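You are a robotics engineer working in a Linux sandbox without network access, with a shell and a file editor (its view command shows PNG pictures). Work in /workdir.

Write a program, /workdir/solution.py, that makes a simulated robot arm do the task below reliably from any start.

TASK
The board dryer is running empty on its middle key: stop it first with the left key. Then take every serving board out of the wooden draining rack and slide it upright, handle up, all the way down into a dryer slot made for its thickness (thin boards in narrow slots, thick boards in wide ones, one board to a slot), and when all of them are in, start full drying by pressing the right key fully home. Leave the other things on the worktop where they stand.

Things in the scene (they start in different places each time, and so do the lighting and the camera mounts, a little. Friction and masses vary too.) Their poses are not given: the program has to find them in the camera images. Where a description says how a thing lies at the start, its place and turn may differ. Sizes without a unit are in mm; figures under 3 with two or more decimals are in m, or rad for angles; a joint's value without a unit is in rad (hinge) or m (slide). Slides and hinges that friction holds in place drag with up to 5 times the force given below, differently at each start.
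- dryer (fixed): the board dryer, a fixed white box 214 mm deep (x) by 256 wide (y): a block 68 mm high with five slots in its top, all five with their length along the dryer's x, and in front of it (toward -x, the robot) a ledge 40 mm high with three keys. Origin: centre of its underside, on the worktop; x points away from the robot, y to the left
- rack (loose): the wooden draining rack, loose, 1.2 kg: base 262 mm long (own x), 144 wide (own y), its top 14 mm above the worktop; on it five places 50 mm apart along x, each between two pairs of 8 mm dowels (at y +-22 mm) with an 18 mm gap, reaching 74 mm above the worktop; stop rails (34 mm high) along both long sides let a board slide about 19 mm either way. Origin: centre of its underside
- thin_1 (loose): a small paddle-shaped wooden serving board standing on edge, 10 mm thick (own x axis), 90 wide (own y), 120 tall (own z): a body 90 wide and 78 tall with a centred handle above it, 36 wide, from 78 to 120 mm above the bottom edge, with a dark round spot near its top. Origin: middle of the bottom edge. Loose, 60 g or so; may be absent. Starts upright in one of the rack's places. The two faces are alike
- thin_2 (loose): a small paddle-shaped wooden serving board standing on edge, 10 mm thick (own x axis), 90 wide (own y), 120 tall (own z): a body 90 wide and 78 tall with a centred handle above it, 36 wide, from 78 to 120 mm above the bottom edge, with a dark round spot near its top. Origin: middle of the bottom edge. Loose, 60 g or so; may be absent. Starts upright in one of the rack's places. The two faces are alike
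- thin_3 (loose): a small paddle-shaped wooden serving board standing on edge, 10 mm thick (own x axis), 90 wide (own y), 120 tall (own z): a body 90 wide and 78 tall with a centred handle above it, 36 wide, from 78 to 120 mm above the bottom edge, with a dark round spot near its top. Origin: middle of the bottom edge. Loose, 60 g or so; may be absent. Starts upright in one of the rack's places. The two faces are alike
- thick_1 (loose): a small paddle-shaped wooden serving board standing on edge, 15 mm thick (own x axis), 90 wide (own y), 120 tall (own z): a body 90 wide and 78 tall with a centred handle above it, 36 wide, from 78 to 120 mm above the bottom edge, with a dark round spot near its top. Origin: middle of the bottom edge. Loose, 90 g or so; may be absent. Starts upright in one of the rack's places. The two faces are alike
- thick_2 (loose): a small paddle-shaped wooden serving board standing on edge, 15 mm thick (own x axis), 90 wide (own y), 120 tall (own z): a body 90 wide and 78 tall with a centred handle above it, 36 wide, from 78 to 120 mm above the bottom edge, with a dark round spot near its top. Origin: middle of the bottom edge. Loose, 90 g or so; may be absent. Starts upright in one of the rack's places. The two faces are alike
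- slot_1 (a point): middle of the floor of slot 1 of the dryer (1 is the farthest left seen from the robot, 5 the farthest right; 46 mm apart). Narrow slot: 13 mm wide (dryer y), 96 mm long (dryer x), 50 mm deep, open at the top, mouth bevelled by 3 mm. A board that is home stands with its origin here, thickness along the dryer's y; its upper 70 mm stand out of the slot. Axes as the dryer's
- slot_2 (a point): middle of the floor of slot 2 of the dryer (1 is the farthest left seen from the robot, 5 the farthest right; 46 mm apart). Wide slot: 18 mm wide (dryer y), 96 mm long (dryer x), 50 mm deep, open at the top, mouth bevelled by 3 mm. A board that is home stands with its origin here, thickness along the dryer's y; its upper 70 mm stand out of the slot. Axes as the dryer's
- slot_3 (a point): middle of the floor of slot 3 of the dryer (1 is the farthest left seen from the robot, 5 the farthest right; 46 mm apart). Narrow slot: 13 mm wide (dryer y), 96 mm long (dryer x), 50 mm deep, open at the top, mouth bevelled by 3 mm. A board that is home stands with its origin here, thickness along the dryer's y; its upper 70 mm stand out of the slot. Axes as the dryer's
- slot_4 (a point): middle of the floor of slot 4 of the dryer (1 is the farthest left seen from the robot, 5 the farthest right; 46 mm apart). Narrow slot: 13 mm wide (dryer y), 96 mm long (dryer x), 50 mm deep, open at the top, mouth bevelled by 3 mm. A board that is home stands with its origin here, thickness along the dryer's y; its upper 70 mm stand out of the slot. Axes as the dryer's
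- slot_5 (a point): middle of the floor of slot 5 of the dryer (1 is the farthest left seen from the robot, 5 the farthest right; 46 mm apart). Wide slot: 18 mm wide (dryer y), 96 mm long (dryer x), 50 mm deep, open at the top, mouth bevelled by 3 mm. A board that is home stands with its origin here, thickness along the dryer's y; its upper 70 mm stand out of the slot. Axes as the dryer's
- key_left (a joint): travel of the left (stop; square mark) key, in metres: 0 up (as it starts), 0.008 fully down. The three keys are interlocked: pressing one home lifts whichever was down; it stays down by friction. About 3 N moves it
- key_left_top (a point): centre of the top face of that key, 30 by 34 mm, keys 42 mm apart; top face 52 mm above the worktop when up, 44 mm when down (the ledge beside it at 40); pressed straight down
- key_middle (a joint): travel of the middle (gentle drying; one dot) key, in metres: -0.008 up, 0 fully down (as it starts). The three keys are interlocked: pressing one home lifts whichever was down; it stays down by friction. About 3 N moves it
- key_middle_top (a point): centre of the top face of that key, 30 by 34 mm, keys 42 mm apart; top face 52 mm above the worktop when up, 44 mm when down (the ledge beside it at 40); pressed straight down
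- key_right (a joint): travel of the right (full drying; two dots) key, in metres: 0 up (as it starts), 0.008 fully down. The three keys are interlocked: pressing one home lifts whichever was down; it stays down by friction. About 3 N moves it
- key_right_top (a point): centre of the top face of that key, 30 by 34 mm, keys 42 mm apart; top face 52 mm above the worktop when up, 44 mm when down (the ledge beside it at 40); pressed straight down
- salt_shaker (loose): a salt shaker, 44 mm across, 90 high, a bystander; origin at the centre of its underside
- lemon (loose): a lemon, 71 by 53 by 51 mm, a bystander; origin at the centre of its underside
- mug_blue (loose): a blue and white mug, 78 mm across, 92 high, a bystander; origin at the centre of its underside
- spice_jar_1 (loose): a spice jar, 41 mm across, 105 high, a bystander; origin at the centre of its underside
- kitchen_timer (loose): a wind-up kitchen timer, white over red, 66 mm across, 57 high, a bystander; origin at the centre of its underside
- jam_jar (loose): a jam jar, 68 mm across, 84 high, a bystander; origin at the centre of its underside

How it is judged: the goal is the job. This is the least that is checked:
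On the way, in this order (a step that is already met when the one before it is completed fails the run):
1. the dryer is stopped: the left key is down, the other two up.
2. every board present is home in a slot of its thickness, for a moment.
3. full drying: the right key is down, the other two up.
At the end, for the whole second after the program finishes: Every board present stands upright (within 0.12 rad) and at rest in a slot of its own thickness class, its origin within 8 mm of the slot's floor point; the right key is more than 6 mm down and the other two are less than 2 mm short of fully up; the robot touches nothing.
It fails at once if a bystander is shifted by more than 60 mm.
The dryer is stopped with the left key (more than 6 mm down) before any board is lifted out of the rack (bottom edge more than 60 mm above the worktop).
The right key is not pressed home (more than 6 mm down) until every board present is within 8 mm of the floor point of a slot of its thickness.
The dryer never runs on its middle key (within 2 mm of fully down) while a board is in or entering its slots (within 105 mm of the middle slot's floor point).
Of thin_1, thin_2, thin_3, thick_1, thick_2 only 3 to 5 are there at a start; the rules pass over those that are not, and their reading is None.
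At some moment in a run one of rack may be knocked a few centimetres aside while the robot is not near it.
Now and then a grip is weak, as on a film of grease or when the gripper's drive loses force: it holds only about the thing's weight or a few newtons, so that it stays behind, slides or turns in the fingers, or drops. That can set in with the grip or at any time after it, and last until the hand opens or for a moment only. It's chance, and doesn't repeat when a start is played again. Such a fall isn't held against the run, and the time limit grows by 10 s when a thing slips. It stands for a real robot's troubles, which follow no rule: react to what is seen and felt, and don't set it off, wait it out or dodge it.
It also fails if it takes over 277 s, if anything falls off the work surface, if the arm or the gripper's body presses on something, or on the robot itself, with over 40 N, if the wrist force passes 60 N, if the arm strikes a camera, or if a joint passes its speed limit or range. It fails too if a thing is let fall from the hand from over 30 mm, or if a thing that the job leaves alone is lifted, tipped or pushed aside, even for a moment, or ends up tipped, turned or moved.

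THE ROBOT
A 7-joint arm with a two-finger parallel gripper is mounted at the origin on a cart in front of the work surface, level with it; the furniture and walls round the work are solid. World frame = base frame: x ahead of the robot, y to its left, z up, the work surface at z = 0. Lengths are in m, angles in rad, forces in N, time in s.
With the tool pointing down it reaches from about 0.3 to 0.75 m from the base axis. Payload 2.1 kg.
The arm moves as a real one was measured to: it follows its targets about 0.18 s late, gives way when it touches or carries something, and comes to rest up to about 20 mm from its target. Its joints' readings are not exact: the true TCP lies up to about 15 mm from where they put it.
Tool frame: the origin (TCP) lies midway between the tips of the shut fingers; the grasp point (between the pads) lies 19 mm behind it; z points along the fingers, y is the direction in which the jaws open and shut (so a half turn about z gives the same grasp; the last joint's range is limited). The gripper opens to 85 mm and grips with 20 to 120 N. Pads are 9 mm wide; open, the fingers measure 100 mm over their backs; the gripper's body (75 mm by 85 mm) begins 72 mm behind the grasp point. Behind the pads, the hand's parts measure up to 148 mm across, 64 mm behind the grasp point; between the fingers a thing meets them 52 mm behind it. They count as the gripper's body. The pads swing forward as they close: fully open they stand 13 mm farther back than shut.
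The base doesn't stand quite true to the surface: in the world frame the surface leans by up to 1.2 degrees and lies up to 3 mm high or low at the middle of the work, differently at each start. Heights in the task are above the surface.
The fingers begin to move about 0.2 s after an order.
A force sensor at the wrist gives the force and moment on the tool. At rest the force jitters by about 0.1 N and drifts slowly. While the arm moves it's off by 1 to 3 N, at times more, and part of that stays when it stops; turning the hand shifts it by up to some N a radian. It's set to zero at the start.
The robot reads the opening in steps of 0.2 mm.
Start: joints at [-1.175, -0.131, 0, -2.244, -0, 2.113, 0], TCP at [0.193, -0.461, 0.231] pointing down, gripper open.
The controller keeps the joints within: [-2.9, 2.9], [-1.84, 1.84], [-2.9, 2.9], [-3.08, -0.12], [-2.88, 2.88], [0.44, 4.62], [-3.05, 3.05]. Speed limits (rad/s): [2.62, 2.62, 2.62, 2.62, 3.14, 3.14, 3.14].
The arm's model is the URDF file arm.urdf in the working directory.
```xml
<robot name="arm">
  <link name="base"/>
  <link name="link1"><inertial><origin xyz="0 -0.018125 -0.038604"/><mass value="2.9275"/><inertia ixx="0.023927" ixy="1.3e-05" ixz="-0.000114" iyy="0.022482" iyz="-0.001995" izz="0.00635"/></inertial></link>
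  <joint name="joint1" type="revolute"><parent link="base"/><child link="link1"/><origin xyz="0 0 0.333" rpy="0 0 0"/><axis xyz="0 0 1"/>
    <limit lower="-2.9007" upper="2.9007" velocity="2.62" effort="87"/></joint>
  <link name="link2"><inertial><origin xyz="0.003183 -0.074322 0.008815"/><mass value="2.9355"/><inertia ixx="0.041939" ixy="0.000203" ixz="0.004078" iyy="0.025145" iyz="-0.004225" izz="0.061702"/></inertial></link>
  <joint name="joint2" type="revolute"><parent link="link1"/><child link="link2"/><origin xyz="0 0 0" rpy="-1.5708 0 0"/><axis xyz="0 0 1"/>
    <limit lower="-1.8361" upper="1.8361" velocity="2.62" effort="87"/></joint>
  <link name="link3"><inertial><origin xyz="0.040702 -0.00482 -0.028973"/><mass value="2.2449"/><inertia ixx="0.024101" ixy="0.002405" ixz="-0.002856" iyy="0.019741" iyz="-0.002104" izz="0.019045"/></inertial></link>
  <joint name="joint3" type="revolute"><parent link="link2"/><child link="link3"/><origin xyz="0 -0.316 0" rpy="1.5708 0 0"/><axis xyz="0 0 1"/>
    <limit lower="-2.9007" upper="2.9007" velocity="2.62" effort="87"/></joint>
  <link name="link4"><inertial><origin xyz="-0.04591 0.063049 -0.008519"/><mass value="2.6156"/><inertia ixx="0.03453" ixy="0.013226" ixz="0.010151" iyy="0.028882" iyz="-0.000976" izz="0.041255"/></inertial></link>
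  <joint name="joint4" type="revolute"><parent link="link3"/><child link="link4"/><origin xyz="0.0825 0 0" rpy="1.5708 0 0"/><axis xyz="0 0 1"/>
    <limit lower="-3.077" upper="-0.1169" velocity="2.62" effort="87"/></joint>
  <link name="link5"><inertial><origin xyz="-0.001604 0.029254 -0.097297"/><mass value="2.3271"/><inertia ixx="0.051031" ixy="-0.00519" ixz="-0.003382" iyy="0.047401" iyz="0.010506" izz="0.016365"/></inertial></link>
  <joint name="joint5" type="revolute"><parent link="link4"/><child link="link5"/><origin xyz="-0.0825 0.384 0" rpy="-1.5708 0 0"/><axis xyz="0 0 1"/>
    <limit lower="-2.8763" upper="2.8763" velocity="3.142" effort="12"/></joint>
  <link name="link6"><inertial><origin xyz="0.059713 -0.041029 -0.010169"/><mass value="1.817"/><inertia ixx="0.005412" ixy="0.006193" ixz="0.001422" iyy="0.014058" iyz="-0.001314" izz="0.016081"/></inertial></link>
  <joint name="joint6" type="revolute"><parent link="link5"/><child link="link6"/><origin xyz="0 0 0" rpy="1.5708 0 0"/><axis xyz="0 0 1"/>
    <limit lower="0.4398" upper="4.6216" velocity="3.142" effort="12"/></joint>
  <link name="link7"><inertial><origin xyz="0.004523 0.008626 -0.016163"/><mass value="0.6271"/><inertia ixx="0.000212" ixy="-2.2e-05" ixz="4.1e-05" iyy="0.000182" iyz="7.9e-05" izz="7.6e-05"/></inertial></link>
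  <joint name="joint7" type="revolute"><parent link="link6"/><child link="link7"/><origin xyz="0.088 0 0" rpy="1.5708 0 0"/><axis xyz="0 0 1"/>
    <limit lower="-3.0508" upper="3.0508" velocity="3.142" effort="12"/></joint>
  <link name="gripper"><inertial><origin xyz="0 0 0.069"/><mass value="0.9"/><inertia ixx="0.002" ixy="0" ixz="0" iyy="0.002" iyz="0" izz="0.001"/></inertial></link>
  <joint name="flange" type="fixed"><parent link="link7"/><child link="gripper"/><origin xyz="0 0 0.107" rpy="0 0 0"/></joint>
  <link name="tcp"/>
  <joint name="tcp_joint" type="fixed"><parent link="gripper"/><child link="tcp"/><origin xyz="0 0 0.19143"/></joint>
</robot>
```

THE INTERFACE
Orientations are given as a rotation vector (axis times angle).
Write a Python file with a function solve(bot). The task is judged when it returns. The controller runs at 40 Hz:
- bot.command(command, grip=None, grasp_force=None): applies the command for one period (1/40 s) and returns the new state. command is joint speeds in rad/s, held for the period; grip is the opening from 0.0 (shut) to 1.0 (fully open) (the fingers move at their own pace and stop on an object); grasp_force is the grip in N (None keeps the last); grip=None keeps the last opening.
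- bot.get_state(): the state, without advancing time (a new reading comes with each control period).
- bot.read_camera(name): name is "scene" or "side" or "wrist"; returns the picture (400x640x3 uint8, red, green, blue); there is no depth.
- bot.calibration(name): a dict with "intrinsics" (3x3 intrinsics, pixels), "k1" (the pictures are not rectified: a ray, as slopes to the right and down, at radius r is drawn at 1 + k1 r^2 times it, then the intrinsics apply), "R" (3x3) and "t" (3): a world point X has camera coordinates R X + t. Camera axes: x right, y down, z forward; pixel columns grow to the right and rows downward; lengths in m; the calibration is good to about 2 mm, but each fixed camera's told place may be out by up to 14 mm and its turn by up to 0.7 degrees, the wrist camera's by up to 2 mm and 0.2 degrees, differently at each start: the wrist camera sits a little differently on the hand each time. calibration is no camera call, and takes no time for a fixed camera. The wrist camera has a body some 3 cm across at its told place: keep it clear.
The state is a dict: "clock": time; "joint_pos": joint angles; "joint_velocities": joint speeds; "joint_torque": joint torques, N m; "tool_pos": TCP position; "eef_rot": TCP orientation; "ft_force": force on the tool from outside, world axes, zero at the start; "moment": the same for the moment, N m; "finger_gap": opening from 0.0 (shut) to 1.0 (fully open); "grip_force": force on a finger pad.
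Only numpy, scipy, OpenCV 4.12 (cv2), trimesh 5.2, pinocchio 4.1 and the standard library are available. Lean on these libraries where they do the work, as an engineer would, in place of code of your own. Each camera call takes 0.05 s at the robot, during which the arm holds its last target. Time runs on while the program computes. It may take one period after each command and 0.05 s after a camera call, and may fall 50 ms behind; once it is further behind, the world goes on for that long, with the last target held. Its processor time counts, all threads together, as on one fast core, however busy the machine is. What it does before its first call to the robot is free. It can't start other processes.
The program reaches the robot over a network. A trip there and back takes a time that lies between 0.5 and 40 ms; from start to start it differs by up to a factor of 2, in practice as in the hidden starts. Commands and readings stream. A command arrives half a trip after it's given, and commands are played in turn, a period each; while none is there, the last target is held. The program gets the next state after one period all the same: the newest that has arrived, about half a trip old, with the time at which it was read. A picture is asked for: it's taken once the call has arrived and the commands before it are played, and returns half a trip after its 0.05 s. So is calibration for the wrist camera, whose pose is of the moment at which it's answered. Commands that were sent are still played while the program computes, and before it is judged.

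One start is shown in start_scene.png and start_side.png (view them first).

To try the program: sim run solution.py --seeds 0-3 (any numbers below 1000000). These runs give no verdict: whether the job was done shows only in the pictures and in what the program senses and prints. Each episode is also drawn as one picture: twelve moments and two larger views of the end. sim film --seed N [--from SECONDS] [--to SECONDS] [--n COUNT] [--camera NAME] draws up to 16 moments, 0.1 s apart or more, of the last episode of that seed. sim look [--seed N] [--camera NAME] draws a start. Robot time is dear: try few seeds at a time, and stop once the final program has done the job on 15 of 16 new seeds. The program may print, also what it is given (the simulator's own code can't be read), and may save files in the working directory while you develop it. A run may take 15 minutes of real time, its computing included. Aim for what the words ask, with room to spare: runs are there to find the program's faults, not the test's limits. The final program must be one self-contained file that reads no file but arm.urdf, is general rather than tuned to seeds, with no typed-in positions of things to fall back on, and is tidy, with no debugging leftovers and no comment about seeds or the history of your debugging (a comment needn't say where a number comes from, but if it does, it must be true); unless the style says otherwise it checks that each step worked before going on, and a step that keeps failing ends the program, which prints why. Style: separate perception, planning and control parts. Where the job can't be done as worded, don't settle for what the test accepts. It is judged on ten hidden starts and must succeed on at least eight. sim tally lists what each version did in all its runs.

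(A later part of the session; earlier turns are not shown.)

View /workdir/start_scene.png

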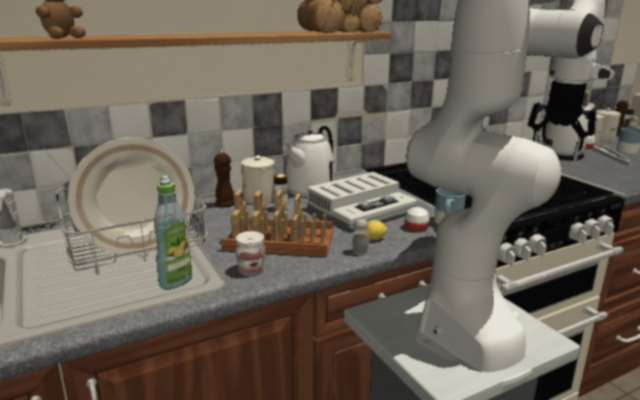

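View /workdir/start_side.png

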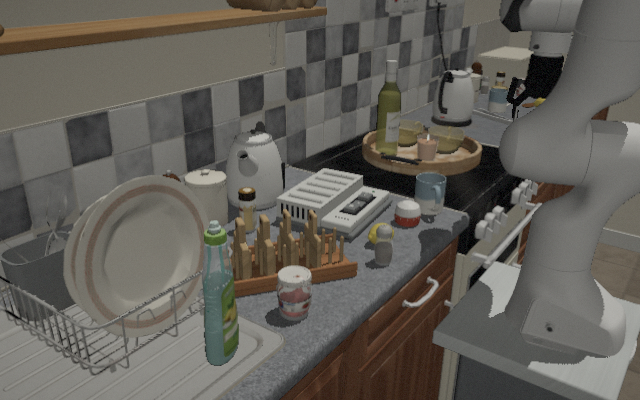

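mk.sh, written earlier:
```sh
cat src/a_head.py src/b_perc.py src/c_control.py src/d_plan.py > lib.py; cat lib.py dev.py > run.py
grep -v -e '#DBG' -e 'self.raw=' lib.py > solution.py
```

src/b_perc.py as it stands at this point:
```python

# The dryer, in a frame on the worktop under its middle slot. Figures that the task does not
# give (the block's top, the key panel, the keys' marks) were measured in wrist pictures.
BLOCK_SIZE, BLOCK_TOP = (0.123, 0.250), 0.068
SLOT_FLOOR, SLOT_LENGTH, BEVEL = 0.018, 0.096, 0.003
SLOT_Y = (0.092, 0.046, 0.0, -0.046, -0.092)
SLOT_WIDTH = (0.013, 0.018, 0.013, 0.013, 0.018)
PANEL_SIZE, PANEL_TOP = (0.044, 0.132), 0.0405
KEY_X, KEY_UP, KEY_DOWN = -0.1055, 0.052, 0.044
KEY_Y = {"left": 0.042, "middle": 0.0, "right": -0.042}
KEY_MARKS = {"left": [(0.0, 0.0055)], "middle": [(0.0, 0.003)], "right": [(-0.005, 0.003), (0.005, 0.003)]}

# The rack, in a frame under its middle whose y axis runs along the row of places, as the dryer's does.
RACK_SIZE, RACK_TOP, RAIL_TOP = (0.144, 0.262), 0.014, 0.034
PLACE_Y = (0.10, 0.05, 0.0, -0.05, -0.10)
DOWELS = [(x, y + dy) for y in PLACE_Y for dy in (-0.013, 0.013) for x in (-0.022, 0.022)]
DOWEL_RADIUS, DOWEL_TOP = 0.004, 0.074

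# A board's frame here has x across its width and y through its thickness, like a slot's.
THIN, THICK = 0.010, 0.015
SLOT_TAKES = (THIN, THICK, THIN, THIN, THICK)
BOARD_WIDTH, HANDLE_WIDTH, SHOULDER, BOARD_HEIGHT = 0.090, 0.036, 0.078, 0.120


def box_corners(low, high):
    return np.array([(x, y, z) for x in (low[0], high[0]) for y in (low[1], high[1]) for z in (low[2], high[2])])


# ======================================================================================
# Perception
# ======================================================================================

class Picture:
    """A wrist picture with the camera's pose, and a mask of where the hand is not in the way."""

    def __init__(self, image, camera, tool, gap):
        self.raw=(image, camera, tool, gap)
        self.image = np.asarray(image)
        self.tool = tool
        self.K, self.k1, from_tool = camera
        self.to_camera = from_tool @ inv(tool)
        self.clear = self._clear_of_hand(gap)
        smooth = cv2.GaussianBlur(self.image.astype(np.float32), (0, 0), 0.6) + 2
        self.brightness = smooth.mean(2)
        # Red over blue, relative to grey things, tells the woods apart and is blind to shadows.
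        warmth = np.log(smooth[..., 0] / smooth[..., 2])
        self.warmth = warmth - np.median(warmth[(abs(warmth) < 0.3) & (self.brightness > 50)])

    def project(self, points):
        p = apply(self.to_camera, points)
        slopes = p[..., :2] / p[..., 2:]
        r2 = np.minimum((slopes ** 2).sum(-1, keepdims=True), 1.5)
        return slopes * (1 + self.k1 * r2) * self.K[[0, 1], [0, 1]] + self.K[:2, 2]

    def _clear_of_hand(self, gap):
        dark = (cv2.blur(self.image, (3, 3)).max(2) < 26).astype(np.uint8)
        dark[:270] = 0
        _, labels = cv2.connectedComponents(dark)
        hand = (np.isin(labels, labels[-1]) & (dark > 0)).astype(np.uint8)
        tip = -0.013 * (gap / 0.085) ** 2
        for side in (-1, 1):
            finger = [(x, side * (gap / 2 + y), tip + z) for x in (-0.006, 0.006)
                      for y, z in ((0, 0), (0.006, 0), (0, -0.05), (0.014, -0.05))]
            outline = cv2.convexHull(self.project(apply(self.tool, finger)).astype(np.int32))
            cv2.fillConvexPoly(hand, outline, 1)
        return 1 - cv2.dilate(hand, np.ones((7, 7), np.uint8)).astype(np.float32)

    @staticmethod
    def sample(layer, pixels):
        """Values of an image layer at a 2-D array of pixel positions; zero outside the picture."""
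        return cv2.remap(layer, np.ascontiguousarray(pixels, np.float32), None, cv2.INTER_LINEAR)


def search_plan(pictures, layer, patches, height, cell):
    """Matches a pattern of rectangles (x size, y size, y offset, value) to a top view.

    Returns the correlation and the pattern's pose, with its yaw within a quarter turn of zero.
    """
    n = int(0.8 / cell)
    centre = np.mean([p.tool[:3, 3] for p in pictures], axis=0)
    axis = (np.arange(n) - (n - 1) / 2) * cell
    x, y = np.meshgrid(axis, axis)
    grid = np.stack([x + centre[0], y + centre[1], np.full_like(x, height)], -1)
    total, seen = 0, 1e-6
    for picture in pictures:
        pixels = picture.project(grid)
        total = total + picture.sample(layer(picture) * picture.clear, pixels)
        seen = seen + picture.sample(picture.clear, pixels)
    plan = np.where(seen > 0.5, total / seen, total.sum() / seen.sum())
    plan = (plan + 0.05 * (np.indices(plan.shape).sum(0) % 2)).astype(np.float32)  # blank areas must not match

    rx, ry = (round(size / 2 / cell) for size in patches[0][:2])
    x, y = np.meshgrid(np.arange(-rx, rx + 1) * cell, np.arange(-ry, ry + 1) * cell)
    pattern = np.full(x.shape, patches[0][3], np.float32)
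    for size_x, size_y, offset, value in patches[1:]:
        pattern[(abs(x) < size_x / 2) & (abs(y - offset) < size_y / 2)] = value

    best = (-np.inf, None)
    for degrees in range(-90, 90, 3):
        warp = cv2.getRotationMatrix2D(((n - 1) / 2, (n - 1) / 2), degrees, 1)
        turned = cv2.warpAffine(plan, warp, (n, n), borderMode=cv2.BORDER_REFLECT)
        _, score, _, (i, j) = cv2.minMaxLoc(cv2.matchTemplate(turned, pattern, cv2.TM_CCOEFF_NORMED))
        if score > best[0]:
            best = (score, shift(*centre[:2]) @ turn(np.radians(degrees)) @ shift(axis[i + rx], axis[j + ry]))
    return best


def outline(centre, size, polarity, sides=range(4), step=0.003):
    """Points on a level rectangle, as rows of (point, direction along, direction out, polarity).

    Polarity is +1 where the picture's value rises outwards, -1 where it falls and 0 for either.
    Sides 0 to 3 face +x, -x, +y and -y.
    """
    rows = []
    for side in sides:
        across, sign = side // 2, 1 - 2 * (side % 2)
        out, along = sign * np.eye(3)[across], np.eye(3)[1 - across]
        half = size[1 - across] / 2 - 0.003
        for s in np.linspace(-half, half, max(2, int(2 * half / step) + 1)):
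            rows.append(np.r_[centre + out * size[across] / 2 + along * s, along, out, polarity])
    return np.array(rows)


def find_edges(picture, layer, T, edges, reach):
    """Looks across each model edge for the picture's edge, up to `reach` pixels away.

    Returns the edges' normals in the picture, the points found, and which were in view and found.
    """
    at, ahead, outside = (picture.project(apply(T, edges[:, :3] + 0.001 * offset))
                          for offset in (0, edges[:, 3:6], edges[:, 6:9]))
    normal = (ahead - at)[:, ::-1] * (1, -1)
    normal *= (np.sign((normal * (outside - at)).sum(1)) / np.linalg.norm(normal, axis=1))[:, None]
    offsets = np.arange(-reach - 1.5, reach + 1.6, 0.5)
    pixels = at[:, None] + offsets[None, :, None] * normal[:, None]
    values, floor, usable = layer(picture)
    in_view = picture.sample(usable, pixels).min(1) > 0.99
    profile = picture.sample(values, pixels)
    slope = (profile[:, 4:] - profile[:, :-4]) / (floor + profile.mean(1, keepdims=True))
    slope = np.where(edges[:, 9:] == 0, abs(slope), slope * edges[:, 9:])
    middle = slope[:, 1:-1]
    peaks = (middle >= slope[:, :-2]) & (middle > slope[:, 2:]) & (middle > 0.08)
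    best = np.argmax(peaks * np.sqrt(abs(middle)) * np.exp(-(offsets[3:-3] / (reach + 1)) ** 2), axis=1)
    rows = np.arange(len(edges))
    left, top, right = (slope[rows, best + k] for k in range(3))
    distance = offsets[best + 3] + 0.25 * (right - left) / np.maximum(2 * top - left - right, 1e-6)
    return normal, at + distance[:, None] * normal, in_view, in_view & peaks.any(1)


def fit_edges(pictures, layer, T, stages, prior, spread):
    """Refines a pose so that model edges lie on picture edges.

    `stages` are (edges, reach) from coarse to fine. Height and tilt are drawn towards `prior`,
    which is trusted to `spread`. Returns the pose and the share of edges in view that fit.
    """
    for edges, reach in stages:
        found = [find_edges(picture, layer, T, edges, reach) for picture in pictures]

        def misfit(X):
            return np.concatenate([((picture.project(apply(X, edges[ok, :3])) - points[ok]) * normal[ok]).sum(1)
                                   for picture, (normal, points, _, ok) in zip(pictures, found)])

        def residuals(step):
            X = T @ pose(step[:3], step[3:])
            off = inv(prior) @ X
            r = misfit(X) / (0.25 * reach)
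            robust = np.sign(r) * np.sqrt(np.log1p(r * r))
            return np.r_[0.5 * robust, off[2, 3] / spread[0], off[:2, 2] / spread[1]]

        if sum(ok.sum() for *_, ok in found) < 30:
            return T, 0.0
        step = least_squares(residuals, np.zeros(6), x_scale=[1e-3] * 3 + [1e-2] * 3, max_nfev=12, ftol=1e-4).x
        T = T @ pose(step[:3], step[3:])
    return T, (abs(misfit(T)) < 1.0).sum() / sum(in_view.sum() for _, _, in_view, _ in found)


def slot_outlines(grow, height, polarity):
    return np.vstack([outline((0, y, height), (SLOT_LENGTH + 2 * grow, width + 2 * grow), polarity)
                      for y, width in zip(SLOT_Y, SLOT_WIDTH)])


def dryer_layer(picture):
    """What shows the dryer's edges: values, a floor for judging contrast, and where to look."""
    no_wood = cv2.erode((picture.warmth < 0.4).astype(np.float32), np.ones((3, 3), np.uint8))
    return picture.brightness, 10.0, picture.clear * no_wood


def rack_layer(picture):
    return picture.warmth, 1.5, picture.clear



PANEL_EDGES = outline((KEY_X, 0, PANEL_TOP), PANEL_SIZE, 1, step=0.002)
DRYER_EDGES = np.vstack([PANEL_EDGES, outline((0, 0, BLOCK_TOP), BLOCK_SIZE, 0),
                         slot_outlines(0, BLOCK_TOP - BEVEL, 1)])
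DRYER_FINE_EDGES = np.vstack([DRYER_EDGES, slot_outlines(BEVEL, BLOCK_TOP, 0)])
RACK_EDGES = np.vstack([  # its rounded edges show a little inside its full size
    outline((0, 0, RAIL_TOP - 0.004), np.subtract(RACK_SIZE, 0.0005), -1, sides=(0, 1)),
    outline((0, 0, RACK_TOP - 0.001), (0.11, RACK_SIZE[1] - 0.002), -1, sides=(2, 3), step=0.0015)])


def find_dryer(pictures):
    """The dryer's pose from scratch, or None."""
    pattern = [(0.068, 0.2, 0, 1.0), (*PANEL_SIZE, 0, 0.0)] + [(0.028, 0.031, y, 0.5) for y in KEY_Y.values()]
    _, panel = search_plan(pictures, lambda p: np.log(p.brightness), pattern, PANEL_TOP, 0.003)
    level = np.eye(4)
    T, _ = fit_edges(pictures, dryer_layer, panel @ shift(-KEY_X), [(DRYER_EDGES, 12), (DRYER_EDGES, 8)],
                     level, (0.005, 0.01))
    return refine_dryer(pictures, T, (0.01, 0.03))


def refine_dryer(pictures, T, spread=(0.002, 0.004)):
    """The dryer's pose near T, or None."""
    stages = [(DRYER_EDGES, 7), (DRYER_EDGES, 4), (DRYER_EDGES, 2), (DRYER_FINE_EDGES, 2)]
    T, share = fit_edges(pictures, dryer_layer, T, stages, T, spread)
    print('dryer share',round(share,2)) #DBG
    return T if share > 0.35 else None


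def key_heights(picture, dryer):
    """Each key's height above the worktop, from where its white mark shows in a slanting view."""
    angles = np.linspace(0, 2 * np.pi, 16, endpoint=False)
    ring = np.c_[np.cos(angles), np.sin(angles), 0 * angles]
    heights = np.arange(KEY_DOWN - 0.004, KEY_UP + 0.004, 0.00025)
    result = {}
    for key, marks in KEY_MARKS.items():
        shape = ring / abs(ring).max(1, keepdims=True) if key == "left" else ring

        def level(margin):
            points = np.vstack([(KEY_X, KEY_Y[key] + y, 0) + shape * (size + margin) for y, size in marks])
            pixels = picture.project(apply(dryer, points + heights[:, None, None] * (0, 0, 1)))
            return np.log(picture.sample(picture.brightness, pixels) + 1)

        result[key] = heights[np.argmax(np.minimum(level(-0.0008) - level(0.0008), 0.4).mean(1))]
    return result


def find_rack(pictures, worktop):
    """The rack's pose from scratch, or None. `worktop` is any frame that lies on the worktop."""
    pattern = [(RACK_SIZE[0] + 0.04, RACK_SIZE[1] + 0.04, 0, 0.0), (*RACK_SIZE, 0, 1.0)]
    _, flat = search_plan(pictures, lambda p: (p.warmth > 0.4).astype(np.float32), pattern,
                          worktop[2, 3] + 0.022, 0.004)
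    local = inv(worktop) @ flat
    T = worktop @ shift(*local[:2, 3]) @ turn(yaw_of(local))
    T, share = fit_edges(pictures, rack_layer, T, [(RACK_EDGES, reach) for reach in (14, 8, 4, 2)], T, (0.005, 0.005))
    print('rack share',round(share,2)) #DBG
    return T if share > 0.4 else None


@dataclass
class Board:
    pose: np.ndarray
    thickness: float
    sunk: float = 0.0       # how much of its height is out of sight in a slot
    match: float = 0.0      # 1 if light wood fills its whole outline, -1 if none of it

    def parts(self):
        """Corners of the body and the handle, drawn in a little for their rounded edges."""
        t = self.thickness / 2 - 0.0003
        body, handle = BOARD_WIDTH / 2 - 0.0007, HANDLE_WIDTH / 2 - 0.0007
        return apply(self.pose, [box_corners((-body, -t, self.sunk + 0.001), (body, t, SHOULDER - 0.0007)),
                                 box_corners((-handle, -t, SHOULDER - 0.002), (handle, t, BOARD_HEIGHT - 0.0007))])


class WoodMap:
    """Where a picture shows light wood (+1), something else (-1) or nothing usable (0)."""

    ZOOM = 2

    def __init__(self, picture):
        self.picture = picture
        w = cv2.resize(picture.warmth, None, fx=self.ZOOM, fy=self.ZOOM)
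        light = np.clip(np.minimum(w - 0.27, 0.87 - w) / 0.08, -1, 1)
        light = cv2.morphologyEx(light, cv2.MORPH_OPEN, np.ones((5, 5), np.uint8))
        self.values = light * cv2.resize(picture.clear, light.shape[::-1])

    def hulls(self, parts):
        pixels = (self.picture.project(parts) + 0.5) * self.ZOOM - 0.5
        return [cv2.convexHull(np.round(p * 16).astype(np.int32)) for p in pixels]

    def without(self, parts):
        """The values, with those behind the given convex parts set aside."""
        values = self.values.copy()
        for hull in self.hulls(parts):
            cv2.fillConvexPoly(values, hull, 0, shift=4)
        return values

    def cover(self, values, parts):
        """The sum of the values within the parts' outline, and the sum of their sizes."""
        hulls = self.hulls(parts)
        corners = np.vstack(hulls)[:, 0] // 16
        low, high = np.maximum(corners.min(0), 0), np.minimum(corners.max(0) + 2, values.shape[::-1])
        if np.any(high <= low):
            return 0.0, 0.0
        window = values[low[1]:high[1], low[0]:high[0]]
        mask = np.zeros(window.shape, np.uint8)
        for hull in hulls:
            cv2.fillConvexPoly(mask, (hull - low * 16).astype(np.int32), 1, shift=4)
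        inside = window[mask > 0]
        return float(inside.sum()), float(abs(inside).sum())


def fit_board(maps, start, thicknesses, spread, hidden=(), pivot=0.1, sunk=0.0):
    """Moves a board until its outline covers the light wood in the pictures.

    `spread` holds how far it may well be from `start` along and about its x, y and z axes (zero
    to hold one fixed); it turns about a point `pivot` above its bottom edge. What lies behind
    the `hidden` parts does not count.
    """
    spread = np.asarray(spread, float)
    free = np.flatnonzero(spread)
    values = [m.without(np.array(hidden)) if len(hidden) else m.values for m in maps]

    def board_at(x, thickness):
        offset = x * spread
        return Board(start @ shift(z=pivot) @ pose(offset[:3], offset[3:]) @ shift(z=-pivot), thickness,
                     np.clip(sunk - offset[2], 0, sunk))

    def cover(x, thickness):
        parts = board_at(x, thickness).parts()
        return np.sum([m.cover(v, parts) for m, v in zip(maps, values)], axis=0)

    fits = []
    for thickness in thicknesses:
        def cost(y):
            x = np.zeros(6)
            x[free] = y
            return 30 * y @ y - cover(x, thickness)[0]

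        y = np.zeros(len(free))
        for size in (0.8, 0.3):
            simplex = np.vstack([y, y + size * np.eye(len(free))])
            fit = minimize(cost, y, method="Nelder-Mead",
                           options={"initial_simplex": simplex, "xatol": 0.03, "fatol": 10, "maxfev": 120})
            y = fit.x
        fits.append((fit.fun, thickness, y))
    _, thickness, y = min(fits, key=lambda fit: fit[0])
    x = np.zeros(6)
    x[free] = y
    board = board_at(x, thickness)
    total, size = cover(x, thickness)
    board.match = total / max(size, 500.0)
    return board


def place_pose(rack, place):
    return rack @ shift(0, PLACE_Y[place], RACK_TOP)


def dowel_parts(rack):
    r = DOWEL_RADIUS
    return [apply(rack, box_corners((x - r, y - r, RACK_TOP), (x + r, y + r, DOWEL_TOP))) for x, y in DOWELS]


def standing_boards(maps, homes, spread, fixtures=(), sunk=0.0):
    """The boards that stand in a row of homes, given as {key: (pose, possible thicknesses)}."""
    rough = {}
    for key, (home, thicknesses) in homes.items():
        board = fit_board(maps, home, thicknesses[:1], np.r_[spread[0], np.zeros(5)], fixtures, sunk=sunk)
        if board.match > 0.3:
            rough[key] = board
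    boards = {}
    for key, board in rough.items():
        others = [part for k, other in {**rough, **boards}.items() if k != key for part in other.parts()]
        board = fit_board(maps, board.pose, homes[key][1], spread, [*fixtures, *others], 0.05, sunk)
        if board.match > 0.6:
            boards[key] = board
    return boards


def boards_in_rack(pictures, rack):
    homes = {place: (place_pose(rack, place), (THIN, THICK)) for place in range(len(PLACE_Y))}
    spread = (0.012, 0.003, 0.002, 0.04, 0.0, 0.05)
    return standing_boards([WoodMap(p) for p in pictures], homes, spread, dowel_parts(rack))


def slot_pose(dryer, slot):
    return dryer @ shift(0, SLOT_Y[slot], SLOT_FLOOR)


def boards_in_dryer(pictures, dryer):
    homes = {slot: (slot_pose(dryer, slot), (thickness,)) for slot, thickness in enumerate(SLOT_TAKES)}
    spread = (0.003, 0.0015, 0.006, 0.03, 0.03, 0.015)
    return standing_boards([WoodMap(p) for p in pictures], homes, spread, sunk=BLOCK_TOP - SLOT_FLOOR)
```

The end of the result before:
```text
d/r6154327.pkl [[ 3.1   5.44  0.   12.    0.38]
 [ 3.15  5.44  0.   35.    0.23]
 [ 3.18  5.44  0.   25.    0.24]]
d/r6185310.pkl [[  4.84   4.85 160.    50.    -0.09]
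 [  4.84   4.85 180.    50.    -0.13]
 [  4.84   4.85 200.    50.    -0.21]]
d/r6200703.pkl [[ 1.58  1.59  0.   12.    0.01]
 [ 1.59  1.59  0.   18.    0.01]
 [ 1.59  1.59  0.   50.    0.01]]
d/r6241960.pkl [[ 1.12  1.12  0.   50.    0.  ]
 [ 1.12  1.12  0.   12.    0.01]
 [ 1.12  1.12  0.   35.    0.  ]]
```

```bash
cd /workdir; cat > t4.py <<'E'
exec(open('ld.py').read())
B=load('r6241960');m=cv2.erode((B[4].image.max(2)<26).astype(np.uint8),np.ones((15,15),np.uint8));m[:300]=0
for i in (12,20,28): m&=cv2.erode((B[i].image.max(2)<26).astype(np.uint8),np.ones((15,15),np.uint8))
m=m>0
P=[p for p in load('r6154327') if p.raw[3]>.084]
m&=np.minimum.reduce([cv2.blur(p.image,(5,5)).max(2) for p in P])<16
ref=np.minimum.reduce([cv2.blur(p.image,(3,3)) for p in P])[m].astype(float)/255
res=[]
for gam in (1,2.2):
 for mode in ('chan','max','mean','maxs','means'):
  for thr in (0,.3,.5,.6,.7,.8,.9):
    for sg in (12,18,25,35,50):
        X=[];Y=[];A=np.c_[ref.ravel()**gam];pr=lambda v:v.ravel()-A[:,0]*(A[:,0]@v.ravel())/(A[:,0]@A[:,0])
        for p in P:
            I=p.image.astype(np.float32)/255;S=cv2.resize(I,None,fx=.25,fy=.25,interpolation=cv2.INTER_AREA)
            L=S.max(2,keepdims=True) if mode[:3]=='max' else S.mean(2,keepdims=True)
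            h=np.maximum(S**gam-thr**gam,0) if mode=='chan' else S**gam*(np.maximum(L-thr,0) if mode[-1]=='s' else (L>thr))
            G=cv2.resize(cv2.GaussianBlur(h,(0,0),sg/4),(640,400))[m];y=cv2.blur(I,(3,3))[m]**gam
            X.append(pr(G));Y.append(pr(y))
        x=np.concatenate(X);y=np.concatenate(Y);a=x@y/(x@x);res.append((round((y-a*x).std()/y.std(),3),gam,mode,thr,sg,round(a,3)))
res.sort()
for r in res[:12]:print(r)
E
python t4.py
```

```text
(np.float64(0.775), 1, 'means', 0.5, 50, np.float64(0.605))
(np.float64(0.781), 1, 'maxs', 0.5, 50, np.float64(0.528))
(np.float64(0.783), 1, 'means', 0.5, 35, np.float64(0.701))
(np.float64(0.79), 1, 'maxs', 0.5, 35, np.float64(0.612))
(np.float64(0.795), 1, 'chan', 0.5, 50, np.float64(0.447))
(np.float64(0.796), 1, 'means', 0.3, 50, np.float64(0.292))
(np.float64(0.796), 2.2, 'means', 0.5, 35, np.float64(0.076))
(np.float64(0.801), 1, 'maxs', 0.3, 50, np.float64(0.269))
(np.float64(0.806), 1, 'chan', 0.5, 35, np.float64(0.499))
(np.float64(0.807), 2.2, 'maxs', 0.5, 35, np.float64(0.067))
(np.float64(0.814), 2.2, 'means', 0.5, 25, np.float64(0.102))
(np.float64(0.814), 2.2, 'means', 0.6, 35, np.float64(0.105))
```

```bash
cd /workdir; cat > t5.py <<'E'
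exec(open('ld.py').read())
A=load('r6154327');B=load('r6241960');C=load('r6185310')
old=[pickle.load(open(f,'rb'))[1] for f in ['d/c14963466.pkl','d/c14969579.pkl','d/c15004113.pkl']]
old=[Picture(d[4][0],A[0].raw[1],d[4][2],d[4][3]) for d in old]
o=[]
for p in [A[4],A[5],A[12],B[4],C[4]]+old[1:]:
    S=cv2.GaussianBlur(p.image.astype(np.float32),(0,0),.8)+2;g=(abs(np.log(S[...,0]/S[...,2]))<.3)&(S.mean(2)>50)
    k=np.median(S[g]/S[g][:,:1],axis=0);W=S/k;h=(W[...,0]-W[...,1])/np.maximum(W[...,0]-W[...,2],5)
    o.append(np.hstack([x[30:320,60:560] for x in [p.image[:,:,::-1],cm(p.warmth,0,1.3),cm(h*(p.warmth>.15),.3,.7),cm(big(WoodMap(p).values,.5),-1,1)]]))
cv2.imwrite('m.png',np.vstack(o))
E
python t5.py
```

View /workdir/m.png

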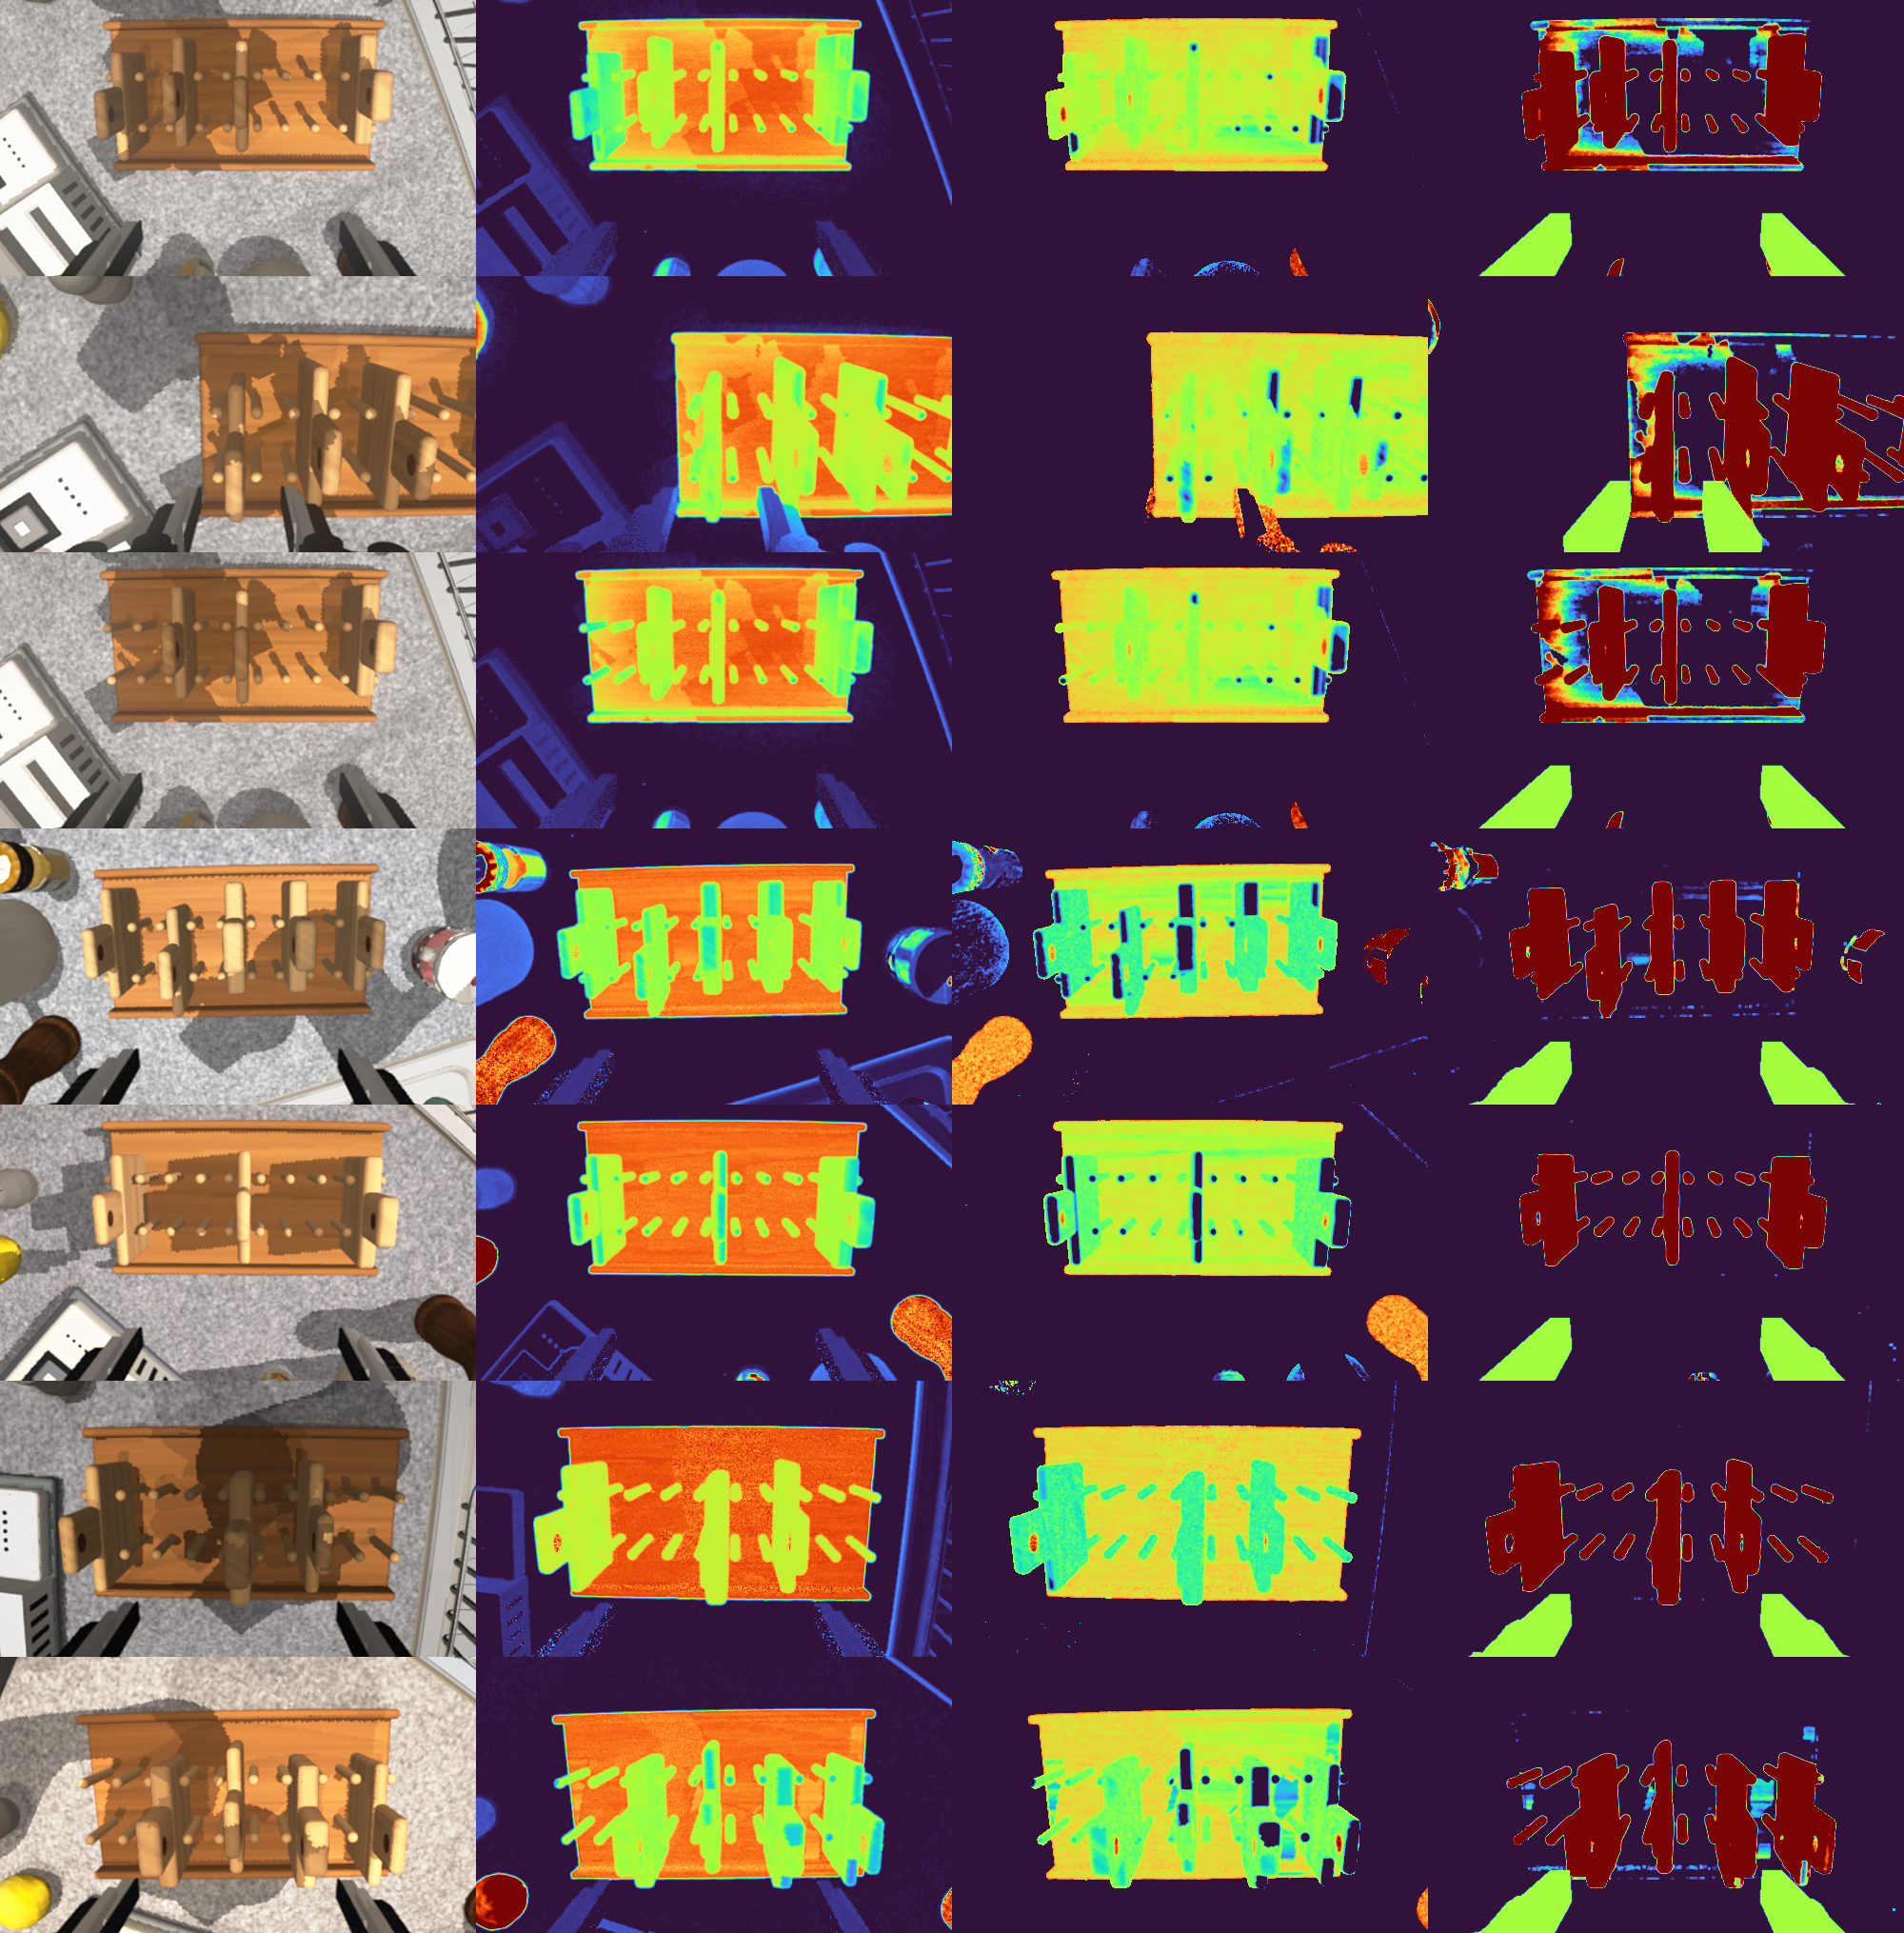

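```bash
cd /workdir; python - <<'E'
s=open('src/b_perc.py').read()
def rep(a,b):
    global s
    assert a in s,a
    s=s.replace(a,b)
rep(s[s.index("def box_corners"):s.index("# =====")],'''def rounded_box(low, high, radius):
    """Points whose convex hull is a box with rounded edges."""
    middle, half = np.add(low, high) / 2, np.subtract(high, low) / 2
    return middle + (OCTANTS[:, None] * (half - radius + radius * ROUNDING)).reshape(-1, 3)


''')
rep("0.090, 0.036, 0.078, 0.120\n",'''0.090, 0.036, 0.078, 0.120
EDGE_RADIUS = 0.003

OCTANTS = np.array([(x, y, z) for x in (-1, 1) for y in (-1, 1) for z in (-1, 1)])
ROUNDING = np.vstack([np.eye(3), (1 - np.eye(3)) / np.sqrt(2)])
''')
a=s.index('        """Corners of the body');b=s.index("class WoodMap")
s=s[:a]+'''        """The body and the handle, each as points of a convex hull."""
        t, body, handle = self.thickness / 2, BOARD_WIDTH / 2, HANDLE_WIDTH / 2
        return apply(self.pose, [rounded_box((-body, -t, self.sunk), (body, t, SHOULDER), EDGE_RADIUS),
                                 rounded_box((-handle, -t, SHOULDER - 0.01), (handle, t, BOARD_HEIGHT), EDGE_RADIUS)])


'''+s[b:]
rep("box_corners((x - r, y - r, RACK_TOP), (x + r, y + r, DOWEL_TOP))) for x, y in DOWELS]","rounded_box((x - r, y - r, RACK_TOP - r), (x + r, y + r, DOWEL_TOP), 0.7 * r))\n            for x, y in DOWELS]")
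rep(".max(2) < 26)",".max(2) < 36)")
rep('''        # Red over blue, relative to grey things, tells the woods apart and is blind to shadows.
        warmth = np.log(smooth[..., 0] / smooth[..., 2])
        self.warmth = warmth - np.median(warmth[(abs(warmth) < 0.3) & (self.brightness > 50)])
''','''        few = smooth[::4, ::4].reshape(-1, 3)
        grey = few[(abs(np.log(few[:, 0] / few[:, 2])) < 0.3) & (few[:, 1] > 50)]
        red, green, blue = np.moveaxis(smooth / np.median(grey / grey[:, :1], axis=0), 2, 0)
        # Warmth is about 0 for grey things, 0.7 for the boards and 1.1 for the rack, in light
        # and in shadow. Glare lowers it, but hardly changes redness, which is higher for the rack.
        self.warmth = np.log(red / blue)
        self.redness = (red - green) / np.maximum(red - blue, 20)
''')
rep('''        w = cv2.resize(picture.warmth, None, fx=self.ZOOM, fy=self.ZOOM)
        light = np.clip(np.minimum(w - 0.27, 0.87 - w) / 0.08, -1, 1)
''','''        warmth = picture.warmth
        not_grey = warmth - np.clip(0.4 * cv2.dilate(warmth, np.ones((7, 7), np.uint8)), 0.19, 0.28)
        not_rack = 0.88 - warmth - 4 * np.clip(cv2.blur(picture.redness, (3, 3)) - 0.535, 0, 0.05)
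        not_grey, not_rack = (cv2.resize(layer, None, fx=self.ZOOM, fy=self.ZOOM) for layer in (not_grey, not_rack))
        light = np.clip(np.minimum(not_grey / 0.06, not_rack / 0.08), -1, 1)
''')
rep('''        self.tool = tool
''','''        self.tool = tool
''')
open('src/b_perc.py','w').write(s)
E
sh mk.sh; cat > t6.py <<'E'
exec(open('ld.py').read())
import re
for EDGE_RADIUS in (.002,.003,.004):
  out=[];g=[]
  for n in sorted(glob.glob('d/r6*.txt')):
    P=load(n[2:-4])
    for l in open(n):
        m=re.match(r'\S+ #(\d+) (gripped|in hand)',l)
        if not m: continue
        p=P[int(m[1])];t=THIN if p.raw[3]<.0118 else THICK
        if m[2]=='gripped':
            b=fit_board([WoodMap(p)],p.tool@inv(GRIP),[t],(.004,.002,.002,0,0,0));G=inv(p.tool)@b.pose;g.append(np.r_[six(GRIP@G)[:3],b.match])
        else:
            b=fit_board([WoodMap(p)],p.tool@G,[t],(0,.0007,.005,0,.04,0));out.append(np.r_[six(inv(G)@inv(p.tool)@b.pose)[[0,1,2,4]],b.match])
  out=np.array(out);print(EDGE_RADIUS,out.mean(0),out.std(0),out.min(0),out.max(0),'grip',np.mean(g,0),np.std(g,0))
E
python t6.py; python t5.py
```

View /workdir/m.png

```text
0.002 [ 2.1   0.12 -0.7  -1.2   0.94] [1.4  0.16 1.83 0.8  0.03] [-0.34 -0.26 -4.69 -3.71  0.88] [ 6.47  0.39 10.91  0.2   0.99] grip [-0.6   0.18 -1.58  0.97] [1.38 0.76 1.56 0.01]
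0.003 [ 1.74  0.09 -0.16 -1.    0.95] [1.18 0.15 1.57 0.67 0.02] [-0.66 -0.24 -2.23 -2.86  0.89] [ 4.98  0.46 10.99  0.38  0.99] grip [-0.78  0.19 -0.73  0.99] [1.21 0.77 1.53 0.01]
0.004 [ 1.03  0.12  0.03 -0.59  0.96] [0.82 0.14 1.68 0.47 0.02] [-0.63 -0.16 -1.9  -2.4   0.89] [ 4.18  0.46 12.67  0.36  1.  ] grip [-0.62  0.15  0.11  0.99] [0.75 0.76 1.42 0.01]
```

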